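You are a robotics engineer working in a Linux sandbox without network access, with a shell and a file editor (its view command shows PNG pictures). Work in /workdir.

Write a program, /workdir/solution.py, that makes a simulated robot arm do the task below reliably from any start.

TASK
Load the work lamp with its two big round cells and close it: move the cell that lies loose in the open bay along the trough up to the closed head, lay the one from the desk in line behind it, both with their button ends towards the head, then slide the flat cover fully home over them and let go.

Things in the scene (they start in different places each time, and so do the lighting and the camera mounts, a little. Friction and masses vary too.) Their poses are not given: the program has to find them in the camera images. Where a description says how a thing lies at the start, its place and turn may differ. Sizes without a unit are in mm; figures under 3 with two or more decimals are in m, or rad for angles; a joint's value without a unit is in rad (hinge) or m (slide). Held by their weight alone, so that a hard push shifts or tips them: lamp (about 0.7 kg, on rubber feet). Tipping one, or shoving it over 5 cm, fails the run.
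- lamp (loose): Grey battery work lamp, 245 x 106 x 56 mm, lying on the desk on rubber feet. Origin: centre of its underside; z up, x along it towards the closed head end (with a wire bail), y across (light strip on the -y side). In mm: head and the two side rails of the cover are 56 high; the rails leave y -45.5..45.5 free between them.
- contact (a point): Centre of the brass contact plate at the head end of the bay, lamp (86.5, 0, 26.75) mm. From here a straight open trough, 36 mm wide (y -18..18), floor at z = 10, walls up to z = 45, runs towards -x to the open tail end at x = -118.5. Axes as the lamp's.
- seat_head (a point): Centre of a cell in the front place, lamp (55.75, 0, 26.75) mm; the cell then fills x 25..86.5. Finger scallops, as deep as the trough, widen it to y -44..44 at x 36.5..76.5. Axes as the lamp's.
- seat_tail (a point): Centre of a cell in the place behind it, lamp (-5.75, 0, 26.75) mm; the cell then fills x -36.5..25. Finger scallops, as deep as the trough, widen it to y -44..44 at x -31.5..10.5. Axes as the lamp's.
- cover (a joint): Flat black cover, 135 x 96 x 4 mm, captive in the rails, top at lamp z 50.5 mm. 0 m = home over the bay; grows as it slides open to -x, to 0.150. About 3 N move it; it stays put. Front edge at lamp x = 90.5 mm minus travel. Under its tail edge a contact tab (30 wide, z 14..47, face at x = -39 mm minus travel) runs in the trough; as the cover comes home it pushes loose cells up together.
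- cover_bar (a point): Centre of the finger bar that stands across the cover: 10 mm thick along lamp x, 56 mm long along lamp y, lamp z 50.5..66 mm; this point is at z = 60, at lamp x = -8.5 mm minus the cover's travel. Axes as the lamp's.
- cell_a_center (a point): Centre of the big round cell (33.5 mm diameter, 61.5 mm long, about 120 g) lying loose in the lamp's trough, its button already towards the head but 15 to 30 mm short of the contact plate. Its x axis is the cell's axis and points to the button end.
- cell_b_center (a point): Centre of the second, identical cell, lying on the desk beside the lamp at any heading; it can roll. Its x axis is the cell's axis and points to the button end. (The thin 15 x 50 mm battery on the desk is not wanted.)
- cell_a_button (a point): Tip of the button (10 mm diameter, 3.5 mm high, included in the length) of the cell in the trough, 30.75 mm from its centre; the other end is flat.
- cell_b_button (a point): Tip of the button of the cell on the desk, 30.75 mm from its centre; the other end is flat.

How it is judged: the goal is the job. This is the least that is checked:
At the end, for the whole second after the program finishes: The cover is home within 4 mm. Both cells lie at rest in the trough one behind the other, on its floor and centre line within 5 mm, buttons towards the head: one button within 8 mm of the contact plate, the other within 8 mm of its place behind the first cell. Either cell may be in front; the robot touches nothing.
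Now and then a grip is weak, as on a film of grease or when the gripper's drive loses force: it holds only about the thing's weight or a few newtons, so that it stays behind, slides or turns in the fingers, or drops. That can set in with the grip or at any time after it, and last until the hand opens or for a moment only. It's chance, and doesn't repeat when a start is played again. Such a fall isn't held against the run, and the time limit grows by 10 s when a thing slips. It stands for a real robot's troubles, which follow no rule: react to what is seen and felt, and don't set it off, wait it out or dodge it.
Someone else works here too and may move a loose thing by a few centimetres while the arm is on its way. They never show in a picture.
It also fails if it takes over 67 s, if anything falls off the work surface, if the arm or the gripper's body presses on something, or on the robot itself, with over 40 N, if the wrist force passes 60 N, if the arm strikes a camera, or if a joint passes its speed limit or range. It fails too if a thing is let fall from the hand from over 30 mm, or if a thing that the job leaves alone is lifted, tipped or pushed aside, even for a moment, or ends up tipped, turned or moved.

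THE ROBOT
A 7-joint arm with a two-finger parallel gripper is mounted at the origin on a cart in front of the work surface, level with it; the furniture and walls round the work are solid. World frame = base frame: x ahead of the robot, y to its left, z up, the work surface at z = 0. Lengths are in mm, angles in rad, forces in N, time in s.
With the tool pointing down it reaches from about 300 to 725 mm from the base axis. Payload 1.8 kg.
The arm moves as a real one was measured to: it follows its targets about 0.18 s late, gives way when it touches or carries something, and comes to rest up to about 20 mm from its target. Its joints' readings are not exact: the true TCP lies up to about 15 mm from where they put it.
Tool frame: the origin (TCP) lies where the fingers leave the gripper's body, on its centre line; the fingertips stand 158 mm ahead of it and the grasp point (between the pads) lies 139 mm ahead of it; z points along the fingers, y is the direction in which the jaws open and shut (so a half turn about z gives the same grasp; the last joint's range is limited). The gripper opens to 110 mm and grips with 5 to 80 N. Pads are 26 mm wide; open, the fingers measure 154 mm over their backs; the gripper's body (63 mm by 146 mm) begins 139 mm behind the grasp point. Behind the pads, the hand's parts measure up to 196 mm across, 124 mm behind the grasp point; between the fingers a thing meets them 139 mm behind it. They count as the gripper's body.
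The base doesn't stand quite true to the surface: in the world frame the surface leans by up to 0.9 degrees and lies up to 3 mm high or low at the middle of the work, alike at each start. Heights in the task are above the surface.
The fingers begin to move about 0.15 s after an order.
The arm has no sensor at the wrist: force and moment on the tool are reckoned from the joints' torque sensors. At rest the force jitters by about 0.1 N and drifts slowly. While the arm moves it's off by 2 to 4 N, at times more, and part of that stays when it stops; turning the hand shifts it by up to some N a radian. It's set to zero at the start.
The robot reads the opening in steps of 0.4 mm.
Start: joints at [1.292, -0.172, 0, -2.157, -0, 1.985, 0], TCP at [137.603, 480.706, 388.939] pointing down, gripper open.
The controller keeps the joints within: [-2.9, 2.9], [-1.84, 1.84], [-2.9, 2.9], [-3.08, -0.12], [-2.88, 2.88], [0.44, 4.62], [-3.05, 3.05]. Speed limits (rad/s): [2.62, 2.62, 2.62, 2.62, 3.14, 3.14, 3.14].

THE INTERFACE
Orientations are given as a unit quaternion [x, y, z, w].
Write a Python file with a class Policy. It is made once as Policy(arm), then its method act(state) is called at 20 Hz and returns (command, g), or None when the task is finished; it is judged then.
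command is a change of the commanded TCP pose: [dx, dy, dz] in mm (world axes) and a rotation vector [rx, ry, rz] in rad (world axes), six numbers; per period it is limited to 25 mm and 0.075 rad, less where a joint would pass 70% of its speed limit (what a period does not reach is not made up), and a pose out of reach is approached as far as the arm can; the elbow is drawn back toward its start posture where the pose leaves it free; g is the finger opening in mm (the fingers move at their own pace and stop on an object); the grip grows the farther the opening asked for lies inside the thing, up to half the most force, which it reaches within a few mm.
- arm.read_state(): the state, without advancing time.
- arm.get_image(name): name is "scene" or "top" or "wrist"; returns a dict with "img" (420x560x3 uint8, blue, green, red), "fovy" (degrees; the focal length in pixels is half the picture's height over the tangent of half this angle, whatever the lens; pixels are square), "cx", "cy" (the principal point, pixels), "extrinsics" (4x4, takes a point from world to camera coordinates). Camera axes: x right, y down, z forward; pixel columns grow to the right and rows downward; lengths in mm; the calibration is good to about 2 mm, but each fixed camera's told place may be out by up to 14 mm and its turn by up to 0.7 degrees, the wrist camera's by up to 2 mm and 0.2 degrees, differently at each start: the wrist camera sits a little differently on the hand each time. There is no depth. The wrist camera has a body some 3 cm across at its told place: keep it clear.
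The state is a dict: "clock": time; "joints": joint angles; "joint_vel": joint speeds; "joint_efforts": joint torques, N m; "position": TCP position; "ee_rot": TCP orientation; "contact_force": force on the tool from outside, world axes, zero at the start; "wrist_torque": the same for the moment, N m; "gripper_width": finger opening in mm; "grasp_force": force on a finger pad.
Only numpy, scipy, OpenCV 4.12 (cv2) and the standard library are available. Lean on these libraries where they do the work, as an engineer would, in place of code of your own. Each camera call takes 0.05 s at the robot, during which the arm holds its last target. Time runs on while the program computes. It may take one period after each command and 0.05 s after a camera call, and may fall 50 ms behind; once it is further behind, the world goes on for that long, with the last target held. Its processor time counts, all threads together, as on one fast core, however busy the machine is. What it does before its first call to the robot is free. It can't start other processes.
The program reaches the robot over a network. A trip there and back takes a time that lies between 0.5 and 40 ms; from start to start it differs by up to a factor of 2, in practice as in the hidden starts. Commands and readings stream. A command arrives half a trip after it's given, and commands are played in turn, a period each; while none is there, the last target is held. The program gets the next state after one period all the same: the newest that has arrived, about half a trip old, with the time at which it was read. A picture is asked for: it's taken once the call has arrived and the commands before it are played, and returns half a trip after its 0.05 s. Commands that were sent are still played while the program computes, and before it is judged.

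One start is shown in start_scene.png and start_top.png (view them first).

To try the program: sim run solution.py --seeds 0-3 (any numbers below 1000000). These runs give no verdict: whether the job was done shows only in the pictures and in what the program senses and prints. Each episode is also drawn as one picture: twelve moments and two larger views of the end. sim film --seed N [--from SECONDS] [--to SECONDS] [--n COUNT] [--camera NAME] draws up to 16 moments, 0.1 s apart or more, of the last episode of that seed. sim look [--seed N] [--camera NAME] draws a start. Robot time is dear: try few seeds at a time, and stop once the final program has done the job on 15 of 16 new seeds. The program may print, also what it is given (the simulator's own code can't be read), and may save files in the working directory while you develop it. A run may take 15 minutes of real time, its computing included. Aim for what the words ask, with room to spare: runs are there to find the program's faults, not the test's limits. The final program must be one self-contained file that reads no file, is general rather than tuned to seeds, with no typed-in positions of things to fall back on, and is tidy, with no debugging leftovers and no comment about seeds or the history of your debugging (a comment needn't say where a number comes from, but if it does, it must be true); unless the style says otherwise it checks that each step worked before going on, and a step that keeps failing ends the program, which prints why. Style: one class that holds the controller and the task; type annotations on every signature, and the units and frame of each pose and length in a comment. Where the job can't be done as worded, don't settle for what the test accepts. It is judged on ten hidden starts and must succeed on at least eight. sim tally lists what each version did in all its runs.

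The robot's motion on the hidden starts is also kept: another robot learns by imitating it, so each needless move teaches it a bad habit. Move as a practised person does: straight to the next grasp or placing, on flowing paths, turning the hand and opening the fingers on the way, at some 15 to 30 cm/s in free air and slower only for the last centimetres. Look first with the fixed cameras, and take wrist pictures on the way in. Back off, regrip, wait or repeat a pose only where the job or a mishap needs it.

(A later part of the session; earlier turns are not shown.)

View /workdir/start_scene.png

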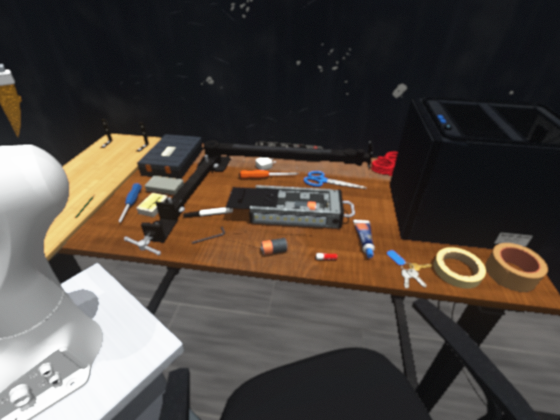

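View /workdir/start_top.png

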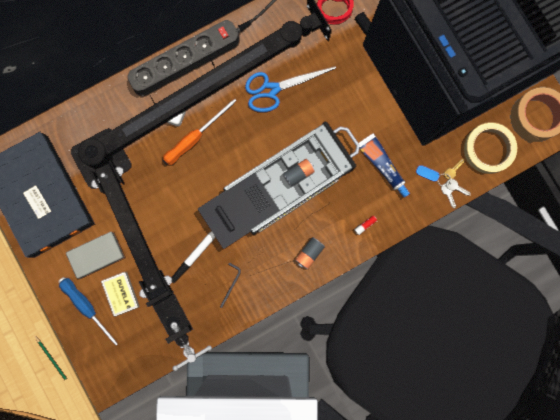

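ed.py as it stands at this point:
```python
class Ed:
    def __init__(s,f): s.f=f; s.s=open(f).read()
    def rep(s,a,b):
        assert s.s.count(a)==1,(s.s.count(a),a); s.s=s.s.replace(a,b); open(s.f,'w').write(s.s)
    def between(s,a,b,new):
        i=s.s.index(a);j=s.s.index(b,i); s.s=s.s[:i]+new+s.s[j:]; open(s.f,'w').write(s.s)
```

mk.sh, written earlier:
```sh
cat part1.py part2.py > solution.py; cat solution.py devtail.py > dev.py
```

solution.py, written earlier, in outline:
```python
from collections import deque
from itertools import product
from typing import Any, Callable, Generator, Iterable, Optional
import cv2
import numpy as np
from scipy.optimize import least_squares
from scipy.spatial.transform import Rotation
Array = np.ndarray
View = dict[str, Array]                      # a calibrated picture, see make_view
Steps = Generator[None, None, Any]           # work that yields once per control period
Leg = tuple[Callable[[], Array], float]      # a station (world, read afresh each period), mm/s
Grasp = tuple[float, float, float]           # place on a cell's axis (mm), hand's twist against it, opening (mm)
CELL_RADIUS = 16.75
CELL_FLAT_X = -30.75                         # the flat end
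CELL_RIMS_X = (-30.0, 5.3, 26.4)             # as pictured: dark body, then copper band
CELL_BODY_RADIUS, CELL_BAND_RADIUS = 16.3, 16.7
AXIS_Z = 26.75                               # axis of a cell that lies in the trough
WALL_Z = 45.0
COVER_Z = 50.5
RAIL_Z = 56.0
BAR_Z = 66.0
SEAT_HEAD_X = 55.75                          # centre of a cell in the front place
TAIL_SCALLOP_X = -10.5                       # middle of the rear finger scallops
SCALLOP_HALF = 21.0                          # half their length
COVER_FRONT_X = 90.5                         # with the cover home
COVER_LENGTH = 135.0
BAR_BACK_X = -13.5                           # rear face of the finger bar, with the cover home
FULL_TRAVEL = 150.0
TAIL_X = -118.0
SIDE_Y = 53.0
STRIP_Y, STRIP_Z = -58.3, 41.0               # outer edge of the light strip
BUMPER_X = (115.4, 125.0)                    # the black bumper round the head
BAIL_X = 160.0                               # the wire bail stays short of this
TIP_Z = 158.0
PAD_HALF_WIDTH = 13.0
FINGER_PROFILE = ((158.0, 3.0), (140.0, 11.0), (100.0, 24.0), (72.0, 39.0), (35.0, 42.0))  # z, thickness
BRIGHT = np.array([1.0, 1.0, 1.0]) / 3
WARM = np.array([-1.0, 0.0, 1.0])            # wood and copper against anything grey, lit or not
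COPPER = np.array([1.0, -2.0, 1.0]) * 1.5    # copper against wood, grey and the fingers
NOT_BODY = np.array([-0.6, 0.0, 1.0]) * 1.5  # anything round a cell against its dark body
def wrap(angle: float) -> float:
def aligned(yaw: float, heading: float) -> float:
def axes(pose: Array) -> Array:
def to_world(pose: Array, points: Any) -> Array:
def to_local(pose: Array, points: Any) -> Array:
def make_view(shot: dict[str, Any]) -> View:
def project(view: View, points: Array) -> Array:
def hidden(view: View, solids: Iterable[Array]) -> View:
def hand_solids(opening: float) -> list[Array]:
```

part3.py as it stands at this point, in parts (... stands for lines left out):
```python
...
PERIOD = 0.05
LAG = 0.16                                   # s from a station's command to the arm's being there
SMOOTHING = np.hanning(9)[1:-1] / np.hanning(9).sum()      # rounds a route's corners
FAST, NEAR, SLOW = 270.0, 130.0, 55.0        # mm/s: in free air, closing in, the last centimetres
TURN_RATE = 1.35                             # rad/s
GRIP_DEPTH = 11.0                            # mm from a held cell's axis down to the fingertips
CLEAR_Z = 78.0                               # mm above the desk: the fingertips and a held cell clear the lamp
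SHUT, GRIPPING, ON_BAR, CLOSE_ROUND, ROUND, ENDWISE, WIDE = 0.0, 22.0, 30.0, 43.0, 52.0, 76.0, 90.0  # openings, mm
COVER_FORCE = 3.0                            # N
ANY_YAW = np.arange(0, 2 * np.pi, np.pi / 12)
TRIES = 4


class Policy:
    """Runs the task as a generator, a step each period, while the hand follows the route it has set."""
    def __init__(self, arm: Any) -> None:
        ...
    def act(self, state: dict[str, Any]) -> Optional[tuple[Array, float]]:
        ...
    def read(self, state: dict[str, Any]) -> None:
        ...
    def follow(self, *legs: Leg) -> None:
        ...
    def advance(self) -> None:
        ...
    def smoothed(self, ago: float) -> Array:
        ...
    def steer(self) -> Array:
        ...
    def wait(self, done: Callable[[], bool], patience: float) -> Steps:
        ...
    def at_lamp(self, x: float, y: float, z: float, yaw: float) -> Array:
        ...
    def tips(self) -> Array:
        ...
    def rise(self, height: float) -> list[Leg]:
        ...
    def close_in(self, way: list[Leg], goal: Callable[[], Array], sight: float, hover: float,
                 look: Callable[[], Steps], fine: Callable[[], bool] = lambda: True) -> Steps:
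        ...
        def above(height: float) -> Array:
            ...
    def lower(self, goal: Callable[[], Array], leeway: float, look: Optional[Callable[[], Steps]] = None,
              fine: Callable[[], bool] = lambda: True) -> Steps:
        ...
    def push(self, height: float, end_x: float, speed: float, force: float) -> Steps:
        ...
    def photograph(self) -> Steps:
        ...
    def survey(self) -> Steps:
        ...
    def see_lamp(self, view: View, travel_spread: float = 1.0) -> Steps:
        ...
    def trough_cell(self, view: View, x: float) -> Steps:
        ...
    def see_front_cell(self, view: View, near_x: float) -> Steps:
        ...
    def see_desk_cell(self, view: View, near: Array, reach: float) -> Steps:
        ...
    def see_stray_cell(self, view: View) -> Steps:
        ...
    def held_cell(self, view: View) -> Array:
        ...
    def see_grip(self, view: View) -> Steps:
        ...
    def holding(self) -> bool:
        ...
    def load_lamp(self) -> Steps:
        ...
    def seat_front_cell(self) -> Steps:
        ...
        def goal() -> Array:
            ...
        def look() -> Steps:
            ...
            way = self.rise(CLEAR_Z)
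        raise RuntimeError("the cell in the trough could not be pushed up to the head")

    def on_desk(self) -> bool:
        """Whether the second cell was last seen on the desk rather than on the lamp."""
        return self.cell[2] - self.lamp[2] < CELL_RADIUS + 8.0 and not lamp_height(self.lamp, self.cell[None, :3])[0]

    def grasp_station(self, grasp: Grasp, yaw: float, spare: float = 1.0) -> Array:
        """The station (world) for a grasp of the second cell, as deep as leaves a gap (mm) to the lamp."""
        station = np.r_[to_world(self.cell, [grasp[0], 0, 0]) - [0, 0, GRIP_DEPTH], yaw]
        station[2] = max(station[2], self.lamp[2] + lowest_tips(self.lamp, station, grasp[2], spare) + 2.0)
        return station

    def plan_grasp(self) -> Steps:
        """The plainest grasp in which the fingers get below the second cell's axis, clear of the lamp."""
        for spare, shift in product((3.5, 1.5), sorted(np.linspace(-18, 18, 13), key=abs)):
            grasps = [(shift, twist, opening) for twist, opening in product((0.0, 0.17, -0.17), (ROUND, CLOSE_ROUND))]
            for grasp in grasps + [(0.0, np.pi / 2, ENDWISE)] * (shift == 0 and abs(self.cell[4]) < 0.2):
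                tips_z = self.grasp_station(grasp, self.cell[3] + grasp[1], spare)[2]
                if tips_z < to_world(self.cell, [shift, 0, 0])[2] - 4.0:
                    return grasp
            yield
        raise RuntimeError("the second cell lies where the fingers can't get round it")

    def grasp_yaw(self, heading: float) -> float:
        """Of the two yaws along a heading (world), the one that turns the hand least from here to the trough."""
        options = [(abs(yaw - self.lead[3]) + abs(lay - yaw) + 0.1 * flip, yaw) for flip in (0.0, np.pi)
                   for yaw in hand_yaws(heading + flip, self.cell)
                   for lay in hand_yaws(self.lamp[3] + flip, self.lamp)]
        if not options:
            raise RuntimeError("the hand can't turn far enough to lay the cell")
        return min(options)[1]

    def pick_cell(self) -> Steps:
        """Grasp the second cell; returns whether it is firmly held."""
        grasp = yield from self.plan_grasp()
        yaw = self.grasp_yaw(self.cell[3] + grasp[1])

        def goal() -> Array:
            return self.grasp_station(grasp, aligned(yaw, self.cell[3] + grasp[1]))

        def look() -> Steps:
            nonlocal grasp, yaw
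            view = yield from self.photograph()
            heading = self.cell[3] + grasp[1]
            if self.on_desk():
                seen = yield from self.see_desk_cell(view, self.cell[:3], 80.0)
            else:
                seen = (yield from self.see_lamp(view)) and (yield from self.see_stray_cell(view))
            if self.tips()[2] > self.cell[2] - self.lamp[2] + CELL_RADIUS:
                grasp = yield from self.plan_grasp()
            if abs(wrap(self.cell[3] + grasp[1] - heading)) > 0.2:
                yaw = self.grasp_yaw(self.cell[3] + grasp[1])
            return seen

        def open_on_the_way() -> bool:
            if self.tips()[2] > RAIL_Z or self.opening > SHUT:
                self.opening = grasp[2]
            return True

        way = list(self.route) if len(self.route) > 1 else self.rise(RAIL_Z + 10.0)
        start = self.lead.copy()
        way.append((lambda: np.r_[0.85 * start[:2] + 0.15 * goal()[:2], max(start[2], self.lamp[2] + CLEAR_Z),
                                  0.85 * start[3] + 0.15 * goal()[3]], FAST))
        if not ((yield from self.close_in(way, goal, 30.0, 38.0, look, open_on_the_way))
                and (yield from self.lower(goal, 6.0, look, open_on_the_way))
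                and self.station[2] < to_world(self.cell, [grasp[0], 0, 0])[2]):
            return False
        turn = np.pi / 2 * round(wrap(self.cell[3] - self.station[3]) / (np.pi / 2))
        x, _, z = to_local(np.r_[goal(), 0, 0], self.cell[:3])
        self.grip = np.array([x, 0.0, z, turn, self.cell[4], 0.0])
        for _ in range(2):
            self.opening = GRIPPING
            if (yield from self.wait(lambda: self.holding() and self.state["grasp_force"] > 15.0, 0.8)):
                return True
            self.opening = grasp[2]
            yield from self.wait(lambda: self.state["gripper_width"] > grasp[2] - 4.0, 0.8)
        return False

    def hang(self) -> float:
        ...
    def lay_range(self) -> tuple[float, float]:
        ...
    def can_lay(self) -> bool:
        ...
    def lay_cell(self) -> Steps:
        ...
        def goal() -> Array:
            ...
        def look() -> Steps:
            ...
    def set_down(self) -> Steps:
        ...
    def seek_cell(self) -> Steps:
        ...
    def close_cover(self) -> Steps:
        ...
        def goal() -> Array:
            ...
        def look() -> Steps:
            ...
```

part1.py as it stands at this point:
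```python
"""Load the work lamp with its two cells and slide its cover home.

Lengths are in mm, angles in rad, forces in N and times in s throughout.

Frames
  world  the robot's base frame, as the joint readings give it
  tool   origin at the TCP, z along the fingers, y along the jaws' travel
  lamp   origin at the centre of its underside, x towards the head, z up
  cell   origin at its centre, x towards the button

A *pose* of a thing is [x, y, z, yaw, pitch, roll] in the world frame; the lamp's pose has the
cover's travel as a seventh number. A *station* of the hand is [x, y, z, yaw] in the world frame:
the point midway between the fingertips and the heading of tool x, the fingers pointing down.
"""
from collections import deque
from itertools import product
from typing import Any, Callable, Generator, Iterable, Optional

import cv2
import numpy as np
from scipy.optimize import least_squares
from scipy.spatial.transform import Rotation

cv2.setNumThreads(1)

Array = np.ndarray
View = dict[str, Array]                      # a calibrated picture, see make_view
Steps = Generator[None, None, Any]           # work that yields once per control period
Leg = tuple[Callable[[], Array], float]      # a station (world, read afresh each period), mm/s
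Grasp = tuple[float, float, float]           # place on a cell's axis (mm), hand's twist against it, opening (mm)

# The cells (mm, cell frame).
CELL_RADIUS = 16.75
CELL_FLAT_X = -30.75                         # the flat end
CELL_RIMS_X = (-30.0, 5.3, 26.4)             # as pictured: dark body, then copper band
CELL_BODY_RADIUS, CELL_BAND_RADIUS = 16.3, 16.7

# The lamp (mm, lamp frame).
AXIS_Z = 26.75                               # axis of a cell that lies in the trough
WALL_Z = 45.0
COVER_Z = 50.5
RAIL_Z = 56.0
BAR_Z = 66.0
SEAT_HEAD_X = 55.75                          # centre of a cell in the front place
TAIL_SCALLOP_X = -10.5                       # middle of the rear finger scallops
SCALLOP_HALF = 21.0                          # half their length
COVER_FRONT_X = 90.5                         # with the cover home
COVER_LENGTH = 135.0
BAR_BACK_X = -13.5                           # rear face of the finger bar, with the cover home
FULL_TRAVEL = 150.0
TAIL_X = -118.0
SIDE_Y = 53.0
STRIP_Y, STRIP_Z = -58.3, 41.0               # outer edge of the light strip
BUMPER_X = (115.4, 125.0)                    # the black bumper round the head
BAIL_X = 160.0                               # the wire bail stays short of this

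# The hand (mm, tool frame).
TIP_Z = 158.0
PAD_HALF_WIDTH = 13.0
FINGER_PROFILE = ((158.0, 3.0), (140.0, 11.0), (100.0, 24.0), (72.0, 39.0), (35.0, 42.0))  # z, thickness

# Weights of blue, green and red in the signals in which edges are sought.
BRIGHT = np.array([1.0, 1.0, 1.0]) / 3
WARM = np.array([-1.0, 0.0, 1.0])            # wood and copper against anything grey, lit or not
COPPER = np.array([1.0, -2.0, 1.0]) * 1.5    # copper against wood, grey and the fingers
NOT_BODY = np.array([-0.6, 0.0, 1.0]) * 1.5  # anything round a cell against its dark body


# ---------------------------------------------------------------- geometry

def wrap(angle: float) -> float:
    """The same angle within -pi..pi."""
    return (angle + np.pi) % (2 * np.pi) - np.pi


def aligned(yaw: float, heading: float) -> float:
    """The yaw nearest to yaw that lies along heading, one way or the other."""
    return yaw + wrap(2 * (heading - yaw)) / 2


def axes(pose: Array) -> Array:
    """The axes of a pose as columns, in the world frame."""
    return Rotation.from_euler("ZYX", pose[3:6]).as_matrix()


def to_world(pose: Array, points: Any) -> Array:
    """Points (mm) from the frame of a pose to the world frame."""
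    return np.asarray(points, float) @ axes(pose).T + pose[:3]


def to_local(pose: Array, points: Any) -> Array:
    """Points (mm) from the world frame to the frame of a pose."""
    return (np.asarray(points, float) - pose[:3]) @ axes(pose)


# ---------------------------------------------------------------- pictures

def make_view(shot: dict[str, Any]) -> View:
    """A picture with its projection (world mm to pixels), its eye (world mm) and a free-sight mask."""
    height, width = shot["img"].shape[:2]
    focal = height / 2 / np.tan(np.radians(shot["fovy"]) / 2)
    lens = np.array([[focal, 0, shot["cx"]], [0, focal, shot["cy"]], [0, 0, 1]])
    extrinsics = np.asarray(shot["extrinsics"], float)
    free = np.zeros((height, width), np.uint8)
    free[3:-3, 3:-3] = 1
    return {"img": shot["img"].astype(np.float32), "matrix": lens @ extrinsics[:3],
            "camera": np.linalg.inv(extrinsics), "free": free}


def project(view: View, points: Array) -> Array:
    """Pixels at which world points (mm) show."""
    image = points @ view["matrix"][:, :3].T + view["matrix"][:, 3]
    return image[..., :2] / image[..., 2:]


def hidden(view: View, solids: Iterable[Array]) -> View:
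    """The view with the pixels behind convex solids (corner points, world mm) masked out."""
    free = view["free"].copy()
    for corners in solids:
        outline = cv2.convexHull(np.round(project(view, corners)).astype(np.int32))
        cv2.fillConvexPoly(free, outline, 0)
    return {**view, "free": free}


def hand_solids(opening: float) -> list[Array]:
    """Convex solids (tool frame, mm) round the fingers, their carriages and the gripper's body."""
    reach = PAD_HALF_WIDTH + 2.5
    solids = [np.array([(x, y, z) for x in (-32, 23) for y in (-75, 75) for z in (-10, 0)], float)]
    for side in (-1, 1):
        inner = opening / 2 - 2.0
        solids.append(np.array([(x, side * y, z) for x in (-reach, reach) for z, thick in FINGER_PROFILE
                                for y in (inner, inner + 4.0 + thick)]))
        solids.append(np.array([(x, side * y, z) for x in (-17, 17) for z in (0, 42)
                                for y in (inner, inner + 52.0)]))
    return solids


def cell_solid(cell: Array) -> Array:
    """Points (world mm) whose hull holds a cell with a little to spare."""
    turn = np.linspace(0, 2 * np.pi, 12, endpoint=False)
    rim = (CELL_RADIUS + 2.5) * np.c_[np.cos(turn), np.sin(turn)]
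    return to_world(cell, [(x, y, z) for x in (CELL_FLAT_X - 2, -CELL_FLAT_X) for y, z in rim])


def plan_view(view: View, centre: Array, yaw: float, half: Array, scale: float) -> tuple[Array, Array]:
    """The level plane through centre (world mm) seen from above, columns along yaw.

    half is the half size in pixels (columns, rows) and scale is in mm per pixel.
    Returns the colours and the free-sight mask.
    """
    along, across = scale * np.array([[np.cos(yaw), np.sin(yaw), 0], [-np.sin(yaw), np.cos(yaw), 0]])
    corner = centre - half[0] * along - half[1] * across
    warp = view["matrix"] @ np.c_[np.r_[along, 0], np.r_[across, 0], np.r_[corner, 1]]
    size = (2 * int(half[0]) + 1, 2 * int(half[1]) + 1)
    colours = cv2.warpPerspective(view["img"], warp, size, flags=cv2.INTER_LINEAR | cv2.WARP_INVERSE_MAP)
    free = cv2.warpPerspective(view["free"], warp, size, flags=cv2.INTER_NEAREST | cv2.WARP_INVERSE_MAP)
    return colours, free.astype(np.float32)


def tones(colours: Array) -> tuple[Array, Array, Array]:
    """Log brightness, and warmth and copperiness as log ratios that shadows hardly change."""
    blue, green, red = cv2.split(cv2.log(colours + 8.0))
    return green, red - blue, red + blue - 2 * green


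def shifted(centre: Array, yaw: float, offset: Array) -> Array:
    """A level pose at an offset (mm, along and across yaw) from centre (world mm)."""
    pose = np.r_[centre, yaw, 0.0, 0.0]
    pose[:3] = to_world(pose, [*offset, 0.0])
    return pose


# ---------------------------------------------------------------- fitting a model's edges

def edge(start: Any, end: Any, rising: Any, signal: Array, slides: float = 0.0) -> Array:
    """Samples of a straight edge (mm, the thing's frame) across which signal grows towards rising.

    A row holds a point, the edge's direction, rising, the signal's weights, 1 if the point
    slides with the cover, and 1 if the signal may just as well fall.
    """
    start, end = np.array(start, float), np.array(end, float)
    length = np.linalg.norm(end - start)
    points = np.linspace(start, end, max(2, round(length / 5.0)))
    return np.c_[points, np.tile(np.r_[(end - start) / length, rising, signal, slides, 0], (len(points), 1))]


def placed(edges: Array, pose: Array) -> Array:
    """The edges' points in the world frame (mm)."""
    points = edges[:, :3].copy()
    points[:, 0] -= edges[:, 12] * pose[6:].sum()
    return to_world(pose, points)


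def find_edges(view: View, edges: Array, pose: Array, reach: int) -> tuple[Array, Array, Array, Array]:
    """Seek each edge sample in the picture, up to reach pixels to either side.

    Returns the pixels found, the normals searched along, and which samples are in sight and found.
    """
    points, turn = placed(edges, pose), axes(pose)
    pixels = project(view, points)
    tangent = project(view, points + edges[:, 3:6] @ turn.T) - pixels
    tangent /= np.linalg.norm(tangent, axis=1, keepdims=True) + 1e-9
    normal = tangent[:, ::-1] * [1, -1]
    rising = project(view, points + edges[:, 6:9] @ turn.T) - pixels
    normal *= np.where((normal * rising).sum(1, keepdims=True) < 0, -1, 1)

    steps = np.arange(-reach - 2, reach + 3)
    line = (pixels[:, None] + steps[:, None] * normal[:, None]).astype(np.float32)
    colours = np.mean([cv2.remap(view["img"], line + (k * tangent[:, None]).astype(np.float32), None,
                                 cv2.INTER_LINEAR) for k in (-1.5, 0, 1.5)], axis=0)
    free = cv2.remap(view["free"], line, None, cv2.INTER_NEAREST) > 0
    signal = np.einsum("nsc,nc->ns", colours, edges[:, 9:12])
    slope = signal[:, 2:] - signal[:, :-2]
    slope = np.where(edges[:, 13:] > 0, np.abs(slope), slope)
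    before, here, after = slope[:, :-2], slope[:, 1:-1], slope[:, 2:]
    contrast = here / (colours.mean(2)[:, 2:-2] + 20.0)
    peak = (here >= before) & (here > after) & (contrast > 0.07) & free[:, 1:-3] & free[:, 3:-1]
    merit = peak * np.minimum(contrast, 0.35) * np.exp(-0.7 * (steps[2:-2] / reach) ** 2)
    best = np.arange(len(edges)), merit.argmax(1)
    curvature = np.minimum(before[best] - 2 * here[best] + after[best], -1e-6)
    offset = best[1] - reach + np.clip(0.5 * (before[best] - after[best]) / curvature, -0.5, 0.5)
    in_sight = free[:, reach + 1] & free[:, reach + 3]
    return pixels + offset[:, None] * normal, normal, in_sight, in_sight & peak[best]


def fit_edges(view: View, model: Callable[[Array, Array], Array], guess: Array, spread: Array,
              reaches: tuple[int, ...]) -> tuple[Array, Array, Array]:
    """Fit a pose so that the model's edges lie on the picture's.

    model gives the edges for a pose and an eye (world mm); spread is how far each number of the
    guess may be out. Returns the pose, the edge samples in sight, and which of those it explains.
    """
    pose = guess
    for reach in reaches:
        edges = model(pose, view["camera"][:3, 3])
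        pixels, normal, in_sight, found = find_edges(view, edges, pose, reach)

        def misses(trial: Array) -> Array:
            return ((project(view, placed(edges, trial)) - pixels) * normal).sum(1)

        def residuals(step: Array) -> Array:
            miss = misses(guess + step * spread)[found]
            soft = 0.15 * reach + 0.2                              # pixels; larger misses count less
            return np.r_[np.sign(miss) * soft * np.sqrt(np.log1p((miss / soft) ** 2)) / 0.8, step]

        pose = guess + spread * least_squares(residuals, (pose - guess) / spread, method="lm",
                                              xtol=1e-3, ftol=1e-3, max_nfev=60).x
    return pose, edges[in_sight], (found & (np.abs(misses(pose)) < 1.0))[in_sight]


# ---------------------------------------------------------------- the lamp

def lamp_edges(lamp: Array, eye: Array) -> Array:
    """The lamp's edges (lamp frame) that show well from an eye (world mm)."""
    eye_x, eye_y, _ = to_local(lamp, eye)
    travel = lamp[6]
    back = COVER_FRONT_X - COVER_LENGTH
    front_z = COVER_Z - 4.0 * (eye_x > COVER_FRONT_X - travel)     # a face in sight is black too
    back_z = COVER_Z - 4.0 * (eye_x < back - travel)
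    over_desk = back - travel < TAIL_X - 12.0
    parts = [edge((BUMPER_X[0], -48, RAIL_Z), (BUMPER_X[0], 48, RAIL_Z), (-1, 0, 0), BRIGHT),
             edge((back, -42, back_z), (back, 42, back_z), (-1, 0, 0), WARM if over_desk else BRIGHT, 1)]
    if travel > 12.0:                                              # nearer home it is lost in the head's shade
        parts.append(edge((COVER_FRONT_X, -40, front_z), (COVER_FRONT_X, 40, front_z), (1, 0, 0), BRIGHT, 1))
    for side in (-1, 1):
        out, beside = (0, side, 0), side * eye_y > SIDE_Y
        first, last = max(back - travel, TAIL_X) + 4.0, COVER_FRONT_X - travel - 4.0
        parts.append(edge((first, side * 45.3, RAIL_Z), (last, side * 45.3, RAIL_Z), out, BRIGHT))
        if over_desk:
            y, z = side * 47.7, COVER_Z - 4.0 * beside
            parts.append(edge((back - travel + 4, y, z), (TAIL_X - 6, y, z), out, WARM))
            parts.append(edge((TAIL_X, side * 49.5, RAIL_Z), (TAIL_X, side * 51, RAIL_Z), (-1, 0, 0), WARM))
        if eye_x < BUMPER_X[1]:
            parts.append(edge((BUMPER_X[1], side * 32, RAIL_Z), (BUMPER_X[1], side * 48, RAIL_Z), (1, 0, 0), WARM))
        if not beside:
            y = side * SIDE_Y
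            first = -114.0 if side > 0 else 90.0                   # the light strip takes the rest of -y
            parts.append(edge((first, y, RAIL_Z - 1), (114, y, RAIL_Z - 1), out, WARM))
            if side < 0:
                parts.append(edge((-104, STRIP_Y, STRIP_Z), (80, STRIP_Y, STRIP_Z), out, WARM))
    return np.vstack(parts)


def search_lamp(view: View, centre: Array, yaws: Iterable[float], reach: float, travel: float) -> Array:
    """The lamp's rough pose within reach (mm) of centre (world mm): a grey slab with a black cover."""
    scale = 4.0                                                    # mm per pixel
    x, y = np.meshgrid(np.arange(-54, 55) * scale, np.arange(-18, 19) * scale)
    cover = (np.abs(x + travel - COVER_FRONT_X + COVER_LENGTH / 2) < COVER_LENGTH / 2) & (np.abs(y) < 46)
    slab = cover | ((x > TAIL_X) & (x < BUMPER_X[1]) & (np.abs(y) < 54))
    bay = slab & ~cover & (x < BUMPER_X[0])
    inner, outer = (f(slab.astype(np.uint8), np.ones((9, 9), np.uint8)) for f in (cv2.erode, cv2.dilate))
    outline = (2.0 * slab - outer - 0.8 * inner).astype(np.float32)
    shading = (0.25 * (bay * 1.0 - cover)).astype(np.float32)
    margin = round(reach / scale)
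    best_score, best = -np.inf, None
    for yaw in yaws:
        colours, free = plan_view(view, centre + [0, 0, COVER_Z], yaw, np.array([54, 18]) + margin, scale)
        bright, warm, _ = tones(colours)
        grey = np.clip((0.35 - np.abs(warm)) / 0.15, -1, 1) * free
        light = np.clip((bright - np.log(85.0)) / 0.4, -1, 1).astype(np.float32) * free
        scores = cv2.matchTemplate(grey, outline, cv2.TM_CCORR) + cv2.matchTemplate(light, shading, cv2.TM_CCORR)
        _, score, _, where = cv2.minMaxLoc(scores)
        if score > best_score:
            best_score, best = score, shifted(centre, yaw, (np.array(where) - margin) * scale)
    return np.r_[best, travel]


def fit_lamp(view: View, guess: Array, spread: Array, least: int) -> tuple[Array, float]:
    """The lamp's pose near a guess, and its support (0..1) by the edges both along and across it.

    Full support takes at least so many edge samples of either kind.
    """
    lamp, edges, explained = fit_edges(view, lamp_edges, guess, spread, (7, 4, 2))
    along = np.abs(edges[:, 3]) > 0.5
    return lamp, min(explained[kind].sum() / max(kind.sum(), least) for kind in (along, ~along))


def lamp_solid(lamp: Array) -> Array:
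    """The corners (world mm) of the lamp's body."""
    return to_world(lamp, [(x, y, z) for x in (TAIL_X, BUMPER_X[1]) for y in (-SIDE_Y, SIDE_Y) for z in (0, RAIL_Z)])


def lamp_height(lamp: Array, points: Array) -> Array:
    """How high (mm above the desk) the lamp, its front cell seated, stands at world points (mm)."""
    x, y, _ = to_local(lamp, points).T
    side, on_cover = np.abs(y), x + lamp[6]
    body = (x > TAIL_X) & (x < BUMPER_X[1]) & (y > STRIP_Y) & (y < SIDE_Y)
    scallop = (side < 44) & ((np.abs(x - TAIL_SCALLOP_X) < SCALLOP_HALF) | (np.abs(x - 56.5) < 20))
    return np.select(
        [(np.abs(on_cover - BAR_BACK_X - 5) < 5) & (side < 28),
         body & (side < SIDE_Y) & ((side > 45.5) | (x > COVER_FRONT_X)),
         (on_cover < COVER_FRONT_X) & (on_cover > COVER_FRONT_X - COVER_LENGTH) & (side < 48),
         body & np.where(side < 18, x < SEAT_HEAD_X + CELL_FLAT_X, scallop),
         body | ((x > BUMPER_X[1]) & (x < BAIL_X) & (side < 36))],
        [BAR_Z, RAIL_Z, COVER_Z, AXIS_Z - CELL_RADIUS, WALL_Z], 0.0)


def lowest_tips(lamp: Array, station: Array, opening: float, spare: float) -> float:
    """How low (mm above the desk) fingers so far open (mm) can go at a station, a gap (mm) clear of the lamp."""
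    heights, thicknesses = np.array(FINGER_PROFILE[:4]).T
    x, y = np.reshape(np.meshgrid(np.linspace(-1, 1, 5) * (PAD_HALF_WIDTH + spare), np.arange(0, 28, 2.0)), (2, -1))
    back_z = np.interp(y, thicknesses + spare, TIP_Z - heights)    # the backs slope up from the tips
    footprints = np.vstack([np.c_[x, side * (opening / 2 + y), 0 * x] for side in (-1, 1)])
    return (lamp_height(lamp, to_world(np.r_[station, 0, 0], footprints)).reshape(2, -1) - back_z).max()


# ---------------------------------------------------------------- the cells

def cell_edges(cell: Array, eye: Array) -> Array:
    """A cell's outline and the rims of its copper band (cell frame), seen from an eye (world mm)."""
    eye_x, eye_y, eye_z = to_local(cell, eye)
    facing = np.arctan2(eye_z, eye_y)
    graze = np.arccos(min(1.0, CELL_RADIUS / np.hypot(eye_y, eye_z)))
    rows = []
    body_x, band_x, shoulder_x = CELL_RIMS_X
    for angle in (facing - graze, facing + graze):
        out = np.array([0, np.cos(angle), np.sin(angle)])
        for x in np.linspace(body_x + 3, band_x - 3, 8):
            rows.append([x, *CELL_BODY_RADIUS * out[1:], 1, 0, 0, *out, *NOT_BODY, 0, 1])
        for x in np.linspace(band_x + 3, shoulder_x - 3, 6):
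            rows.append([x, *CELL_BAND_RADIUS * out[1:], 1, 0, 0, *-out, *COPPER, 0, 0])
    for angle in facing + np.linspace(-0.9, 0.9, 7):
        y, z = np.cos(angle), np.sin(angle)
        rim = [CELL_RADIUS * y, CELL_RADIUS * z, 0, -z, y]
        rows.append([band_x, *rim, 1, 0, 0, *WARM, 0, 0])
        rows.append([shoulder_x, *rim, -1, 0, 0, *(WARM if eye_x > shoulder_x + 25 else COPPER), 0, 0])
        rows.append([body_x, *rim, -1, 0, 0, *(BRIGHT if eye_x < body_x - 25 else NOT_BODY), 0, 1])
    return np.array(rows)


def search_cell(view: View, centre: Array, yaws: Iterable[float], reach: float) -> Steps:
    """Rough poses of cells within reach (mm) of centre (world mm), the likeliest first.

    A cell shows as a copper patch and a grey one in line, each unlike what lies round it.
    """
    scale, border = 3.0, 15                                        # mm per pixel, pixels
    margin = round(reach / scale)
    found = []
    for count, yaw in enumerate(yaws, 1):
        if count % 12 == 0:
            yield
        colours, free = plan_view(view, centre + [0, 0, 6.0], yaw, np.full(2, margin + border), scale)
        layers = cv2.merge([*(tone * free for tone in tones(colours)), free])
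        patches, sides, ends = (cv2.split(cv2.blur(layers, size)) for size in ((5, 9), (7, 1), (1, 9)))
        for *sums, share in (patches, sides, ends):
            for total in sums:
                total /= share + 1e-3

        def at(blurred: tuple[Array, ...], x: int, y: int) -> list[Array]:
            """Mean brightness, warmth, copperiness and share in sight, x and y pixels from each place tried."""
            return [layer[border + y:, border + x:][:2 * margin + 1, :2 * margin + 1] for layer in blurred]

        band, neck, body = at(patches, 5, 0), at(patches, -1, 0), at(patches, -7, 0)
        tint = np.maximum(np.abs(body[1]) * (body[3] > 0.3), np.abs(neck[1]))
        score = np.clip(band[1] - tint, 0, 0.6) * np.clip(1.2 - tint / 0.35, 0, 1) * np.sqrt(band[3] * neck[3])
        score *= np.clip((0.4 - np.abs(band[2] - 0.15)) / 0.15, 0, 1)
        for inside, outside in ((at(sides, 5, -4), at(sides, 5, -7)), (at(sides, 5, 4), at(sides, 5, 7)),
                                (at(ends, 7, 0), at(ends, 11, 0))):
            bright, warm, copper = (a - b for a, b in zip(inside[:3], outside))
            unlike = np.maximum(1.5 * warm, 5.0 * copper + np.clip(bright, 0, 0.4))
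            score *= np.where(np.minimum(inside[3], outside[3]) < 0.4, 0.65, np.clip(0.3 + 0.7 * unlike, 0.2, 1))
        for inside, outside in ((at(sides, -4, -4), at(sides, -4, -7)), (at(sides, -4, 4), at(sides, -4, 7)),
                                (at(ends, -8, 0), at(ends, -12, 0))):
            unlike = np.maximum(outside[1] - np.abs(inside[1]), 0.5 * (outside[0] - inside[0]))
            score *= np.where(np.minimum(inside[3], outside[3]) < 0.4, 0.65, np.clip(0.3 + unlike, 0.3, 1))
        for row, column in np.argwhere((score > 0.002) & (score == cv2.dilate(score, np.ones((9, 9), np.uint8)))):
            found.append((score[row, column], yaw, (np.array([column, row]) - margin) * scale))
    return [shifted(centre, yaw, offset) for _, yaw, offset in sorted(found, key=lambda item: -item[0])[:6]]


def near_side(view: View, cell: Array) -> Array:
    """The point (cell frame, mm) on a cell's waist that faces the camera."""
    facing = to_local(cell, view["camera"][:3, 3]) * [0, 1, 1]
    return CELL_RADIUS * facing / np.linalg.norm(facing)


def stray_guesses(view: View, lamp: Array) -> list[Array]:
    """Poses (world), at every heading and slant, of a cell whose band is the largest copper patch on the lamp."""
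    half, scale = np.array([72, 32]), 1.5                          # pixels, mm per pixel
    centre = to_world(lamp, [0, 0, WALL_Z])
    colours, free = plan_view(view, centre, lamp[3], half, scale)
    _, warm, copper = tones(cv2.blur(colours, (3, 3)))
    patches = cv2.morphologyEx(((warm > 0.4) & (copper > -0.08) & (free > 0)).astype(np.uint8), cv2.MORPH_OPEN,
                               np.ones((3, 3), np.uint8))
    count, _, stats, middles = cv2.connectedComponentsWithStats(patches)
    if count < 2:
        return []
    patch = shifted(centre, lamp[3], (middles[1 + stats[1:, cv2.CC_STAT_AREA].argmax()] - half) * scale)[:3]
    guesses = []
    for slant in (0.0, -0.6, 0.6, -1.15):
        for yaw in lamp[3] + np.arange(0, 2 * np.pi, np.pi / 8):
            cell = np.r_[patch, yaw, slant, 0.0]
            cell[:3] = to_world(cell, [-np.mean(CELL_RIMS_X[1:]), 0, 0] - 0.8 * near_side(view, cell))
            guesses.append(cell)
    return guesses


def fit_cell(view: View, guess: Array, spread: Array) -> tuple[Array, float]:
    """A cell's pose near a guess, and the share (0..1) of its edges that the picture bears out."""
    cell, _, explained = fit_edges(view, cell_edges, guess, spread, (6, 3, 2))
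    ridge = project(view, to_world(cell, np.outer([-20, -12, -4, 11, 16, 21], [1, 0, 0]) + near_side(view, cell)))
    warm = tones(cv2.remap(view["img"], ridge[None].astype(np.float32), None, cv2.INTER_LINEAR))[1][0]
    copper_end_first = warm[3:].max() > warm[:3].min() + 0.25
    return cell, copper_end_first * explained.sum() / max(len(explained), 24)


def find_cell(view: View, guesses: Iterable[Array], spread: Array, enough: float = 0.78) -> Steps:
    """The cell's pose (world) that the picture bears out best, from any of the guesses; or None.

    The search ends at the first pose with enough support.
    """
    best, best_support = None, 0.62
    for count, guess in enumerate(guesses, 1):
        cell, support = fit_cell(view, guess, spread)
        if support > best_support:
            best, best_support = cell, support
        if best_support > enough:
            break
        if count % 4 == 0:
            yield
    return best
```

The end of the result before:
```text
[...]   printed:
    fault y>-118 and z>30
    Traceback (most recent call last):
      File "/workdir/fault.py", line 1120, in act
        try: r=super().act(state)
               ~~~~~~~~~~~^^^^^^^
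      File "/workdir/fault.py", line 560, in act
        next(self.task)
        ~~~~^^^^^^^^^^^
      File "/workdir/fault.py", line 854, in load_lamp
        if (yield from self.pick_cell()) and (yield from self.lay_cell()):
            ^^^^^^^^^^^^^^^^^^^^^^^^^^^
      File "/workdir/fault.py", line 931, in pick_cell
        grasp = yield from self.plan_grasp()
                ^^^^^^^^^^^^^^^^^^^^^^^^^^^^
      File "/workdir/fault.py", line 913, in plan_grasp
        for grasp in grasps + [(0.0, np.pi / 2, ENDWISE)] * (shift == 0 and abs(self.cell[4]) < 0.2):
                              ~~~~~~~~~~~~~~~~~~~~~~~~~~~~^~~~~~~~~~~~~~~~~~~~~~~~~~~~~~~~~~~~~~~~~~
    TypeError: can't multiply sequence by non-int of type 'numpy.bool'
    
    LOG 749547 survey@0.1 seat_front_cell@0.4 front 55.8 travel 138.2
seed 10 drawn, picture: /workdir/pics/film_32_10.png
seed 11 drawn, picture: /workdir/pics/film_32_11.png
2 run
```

```bash
cd /workdir && python3 - <<'EOF'
from ed import Ed
e=Ed('part3.py')
e.rep('''            for grasp in grasps + [(0.0, np.pi / 2, ENDWISE)] * (shift == 0 and abs(self.cell[4]) < 0.2):
''','''            if shift == 0 and abs(self.cell[4]) < 0.2:
                grasps.append((0.0, np.pi / 2, ENDWISE))
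            for grasp in grasps:
''')
EOF
sh mk.sh; cat > t6.py <<'EOF'
import time
from solution import *
p=Policy.__new__(Policy); p.lamp=np.array([500,0,0,0.3,0,0,140.]); p.front_x=55.75
for x,y,z,yaw,pitch in [(0,130,16.75,20,0),(0,80,16.75,0,0),(0,72,16.75,0,0),(0,-80,16.75,10,0),(0,86,16.75,90,0),(0,85,16.75,45,0),(-13,10,27,79,0),(-6,10,26,90,0),(-1,-2,44,0,-40),(-10,0,26.75,180,0),(-70,0,67,50,0),(20,0,62,80,0),(-10,30,45,90,-35),(-10,20,40,70,30),(-10,0,41,0,-90),(-10,35,62,0,0)]:
    p.cell=np.r_[to_world(p.lamp,[x,y,z]),np.radians([yaw,pitch,0])+[.3,0,0]]
    g=p.plan_grasp(); t=time.time(); n=0
    try:
        while 1: next(g); n+=1
    except StopIteration as s: r=s.value; r=(r,to_local(p.lamp,p.grasp_station(r,p.cell[3]+r[1])[:3]).round(1))
    except RuntimeError as s: r='NONE'
    print((x,y,z,yaw,pitch),r,n,round(time.time()-t,3))
EOF
python3 t6.py
```

```text
(0, 130, 16.75, 20, 0) ((np.float64(0.0), 0.0, 52.0), array([ -0. , 130. ,   5.7])) 0 0.001
(0, 80, 16.75, 0, 0) ((0.0, 1.5707963267948966, 76.0), array([-0. , 80. ,  5.7])) 0 0.002
(0, 72, 16.75, 0, 0) ((0.0, 1.5707963267948966, 76.0), array([-0. , 72. ,  5.7])) 0 0.001
(0, -80, 16.75, 10, 0) NONE 26 0.029
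(0, 86, 16.75, 90, 0) ((np.float64(0.0), 0.0, 52.0), array([ 0. , 86. ,  5.7])) 0 0.0
(0, 85, 16.75, 45, 0) ((np.float64(12.0), 0.17, 43.0), array([ 8.5, 93.5,  5.7])) 8 0.01
(-13, 10, 27, 79, 0) NONE 26 0.027
(-6, 10, 26, 90, 0) NONE 26 0.028
(-1, -2, 44, 0, -40) ((np.float64(-9.0), 0.0, 52.0), array([-7.9, -2. , 27.2])) 5 0.006
(-10, 0, 26.75, 180, 0) ((np.float64(0.0), 0.0, 43.0), array([-10. ,   0. ,  15.7])) 0 0.001
(-70, 0, 67, 50, 0) ((np.float64(0.0), 0.0, 52.0), array([-70.,  -0.,  56.])) 0 0.001
(20, 0, 62, 80, 0) ((np.float64(0.0), 0.0, 52.0), array([20., -0., 51.])) 0 0.0
(-10, 30, 45, 90, -35) NONE 26 0.027
(-10, 20, 40, 70, 30) NONE 26 0.028
(-10, 0, 41, 0, -90) ((np.float64(0.0), 0.0, 52.0), array([-10.,   0.,  30.])) 0 0.0
(-10, 35, 62, 0, 0) ((np.float64(0.0), 0.0, 52.0), array([-10.,  35.,  51.])) 0 0.0
```

```bash
cd /workdir && python3 - <<'EOF'
from ed import Ed
e=Ed('part1.py')
e.rep('''Grasp = tuple[float, float, float]           # place on a cell's axis (mm), hand's twist against it, opening (mm)
''','')
e.between('def lowest_tips','    back_z =','''def lowest_tips(lamp: Array, station: Array, opening: float, spare: float) -> float:
    """How low (mm above the desk) fingers so far open (mm) can go at a station, a gap (mm) clear of the lamp.

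    With a gap below zero the fingers' backs have to wedge their way in.
    """
    heights, thicknesses = np.array(FINGER_PROFILE[:4]).T
    reach = PAD_HALF_WIDTH + max(spare, 1.5)
    x, y = np.reshape(np.meshgrid(np.linspace(-reach, reach, 5), np.arange(0, 28, 2.0)), (2, -1))
''')
e=Ed('part3.py')
e.between('    def grasp_station(','    def grasp_yaw(','''    def plan_grasp(self) -> Steps:
        """The plainest grasp in which the fingers get below the second cell's axis, clear of the lamp.

        Returns the step from the cell's place and yaw to the station (world mm, rad), and the opening (mm).
        """
        for spare, along in product((3.5, 1.5, -2.0), sorted(np.linspace(-18, 18, 13), key=abs)):
            endwise = [(0.0, np.pi / 2, ENDWISE)] if along == 0 and abs(self.cell[4]) < 0.2 else []
            for across, twist, opening in [*CROSS_GRASPS, *endwise]:
                station = np.r_[to_world(self.cell, [along, across, 0]), self.cell[3] + twist]
                depth = station[2] - self.lamp[2] - lowest_tips(self.lamp, station, opening, spare) - 2.0
                if depth > 4.0:
                    return station - self.cell[:4] - [0, 0, min(depth, GRIP_DEPTH), 0], opening
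            yield
        raise RuntimeError("the second cell lies where the fingers can't get round it")

''')
e.rep('''COVER_FORCE =''','''# Ways to grasp a cell across its axis: the hand's offset to one side (mm), its twist and the opening (mm).
CROSS_GRASPS = (*product([0.0], (0.0, 0.17, -0.17), (ROUND, CLOSE_ROUND)), *product((3.5, -3.5), [0.0], [CLOSE_ROUND]))
COVER_FORCE =''')
e.between('        grasp = yield from self.plan_grasp()\n        yaw','        way = list(self.route) if len','''        step, opening = yield from self.plan_grasp()
        yaw = self.grasp_yaw(self.cell[3] + step[3])

        def goal() -> Array:
            return np.r_[self.cell[:3] + step[:3], aligned(yaw, self.cell[3] + step[3])]

        def look() -> Steps:
            nonlocal step, opening, yaw
            view = yield from self.photograph()
            heading = self.cell[3] + step[3]
            if self.on_desk():
                seen = yield from self.see_desk_cell(view, self.cell[:3], 80.0)
            else:
                seen = (yield from self.see_lamp(view)) and (yield from self.see_stray_cell(view))
            if self.station[2] > self.cell[2] + CELL_RADIUS + 10.0:
                step, opening = yield from self.plan_grasp()
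            if abs(wrap(self.cell[3] + step[3] - heading)) > 0.2:
                yaw = self.grasp_yaw(self.cell[3] + step[3])
            return seen

        def open_on_the_way() -> bool:
            if self.tips()[2] > RAIL_Z or self.opening > SHUT:
                self.opening = opening
            return True

''')
e.rep('''                and (yield from self.lower(goal, 6.0, look, open_on_the_way))
                and self.station[2] < to_world(self.cell, [grasp[0], 0, 0])[2]):
''','''                and (yield from self.lower(goal, 6.0, look, open_on_the_way))):
''')
e.rep('''            self.opening = grasp[2]
            yield from self.wait(lambda: self.state["gripper_width"] > grasp[2] - 4.0, 0.8)''','''            self.opening = opening
            yield from self.wait(lambda: self.state["gripper_width"] > opening - 4.0, 0.8)''')
EOF
sh mk.sh; sed -i 's/r=s.value; r=.*/r=s.value; r=(r[0].round(2),r[1],to_local(p.lamp,p.cell[:3]+r[0][:3]).round(1))/' t6.py; python3 t6.py
```

```text
(0, 130, 16.75, 20, 0) (array([  0.,   0., -11.,   0.]), 52.0, array([ -0. , 130. ,   5.7])) 0 0.001
(0, 80, 16.75, 0, 0) (array([  0.  ,   0.  , -11.  ,   1.57]), 76.0, array([-0. , 80. ,  5.7])) 0 0.002
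(0, 72, 16.75, 0, 0) (array([  0.  ,   0.  , -11.  ,   1.57]), 76.0, array([-0. , 72. ,  5.7])) 0 0.002
(0, -80, 16.75, 10, 0) NONE 39 0.05
(0, 86, 16.75, 90, 0) (array([  0.,   0., -11.,   0.]), 52.0, array([ 0. , 86. ,  5.7])) 0 0.0
(0, 85, 16.75, 45, 0) (array([  5.6 ,  10.61, -11.  ,   0.17]), 43.0, array([ 8.5, 93.5,  5.7])) 8 0.011
(-13, 10, 27, 79, 0) (array([ 0.97, -8.95, -7.88,  0.17]), 43.0, array([-14.7,   1.2,  19.1])) 31 0.042
(-6, 10, 26, 90, 0) (array([ -0.68,  -9.63, -11.  ,   0.  ]), 43.0, array([-9.5,  1. , 15. ])) 31 0.041
(-1, -2, 44, 0, -40) (array([ -6.59,  -2.04, -14.77,   0.  ]), 52.0, array([-7.9, -2. , 29.2])) 5 0.007
(-10, 0, 26.75, 180, 0) (array([  0.,   0., -11.,   0.]), 43.0, array([-10. ,   0. ,  15.7])) 0 0.0
(-70, 0, 67, 50, 0) (array([  0.,   0., -11.,   0.]), 52.0, array([-70.,  -0.,  56.])) 0 0.0
(20, 0, 62, 80, 0) (array([  0.,   0., -11.,   0.]), 52.0, array([20., -0., 51.])) 0 0.0
(-10, 30, 45, 90, -35) NONE 39 0.05
(-10, 20, 40, 70, 30) (array([ 3.11, -7.96,  0.25,  0.  ]), 43.0, array([-9.4, 11.5, 40.2])) 31 0.04
(-10, 0, 41, 0, -90) (array([  0.,   0., -11.,   0.]), 52.0, array([-10.,   0.,  30.])) 0 0.0
(-10, 35, 62, 0, 0) (array([  0.,   0., -11.,   0.]), 52.0, array([-10.,  35.,  51.])) 0 0.0
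```

```bash
cd /workdir && python3 - <<'EOF'
from ed import Ed
e=Ed('part3.py')
e.rep('''            endwise = [(0.0, np.pi / 2, ENDWISE)] if along == 0 and abs(self.cell[4]) < 0.2 else []
            for across, twist, opening in [*CROSS_GRASPS, *endwise]:
''','''            endwise = END_GRASPS if along == 0 and abs(self.cell[4]) < 0.2 else ()
            for across, twist, opening in CROSS_GRASPS + endwise:
''')
e.between('# Ways to grasp','COVER_FORCE =','''# Ways to grasp a cell: the hand's offset to one side of its axis (mm), the hand's twist and the opening (mm).
CROSS_GRASPS = (*product([0.0], (0.0, 0.17, -0.17), (ROUND, CLOSE_ROUND)), *product((3.5, -3.5), [0.0], [CLOSE_ROUND]))
END_GRASPS = tuple(product((0.0, 7.0, -7.0), [np.pi / 2], [ENDWISE]))
''')
EOF
sh mk.sh; python3 t6.py | sed -n 4p
(cat dev.py faulttail.py; echo "FAULTS=['y>-60']") > fault.py; sim run fault.py --seeds 13
```

```text
(0, -80, 16.75, 10, 0) (array([  3.2 ,  -6.23, -11.  ,   1.57]), 76.0, array([  1.2, -86.9,   5.7])) 0 0.002
seed 13: ran (25.89 s, 0.12 s of it while the program computed)
  peaks (forces smoothed over 0.04 s; joint_speed as a share of its limit): {'wrist_N': 8.28, 'joint_speed': 0.5}
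  printed:
    fault y>-60
    drop at 9.1917 [ 16. -58.  76.]
    LOG 841229 survey@0.1 seat_front_cell@0.3 pick_cell@5.3 lay_cell@7.6 seek_cell@9.7 pick_cell@10.9 lay_cell@16.9 close_cover@20.1 front 55.3 travel -0.4
      |y| in lamp 5.1  min z 6.0  cover z 53.7..56.3 stall -24.1  grip [ 4.69 -3.32  9.97  0.03] F 0  flip-end 0 pics 20 cpu 0.051 q7 2.02
seed 13 drawn, picture: /workdir/pics/film_33_13.png
1 run
```

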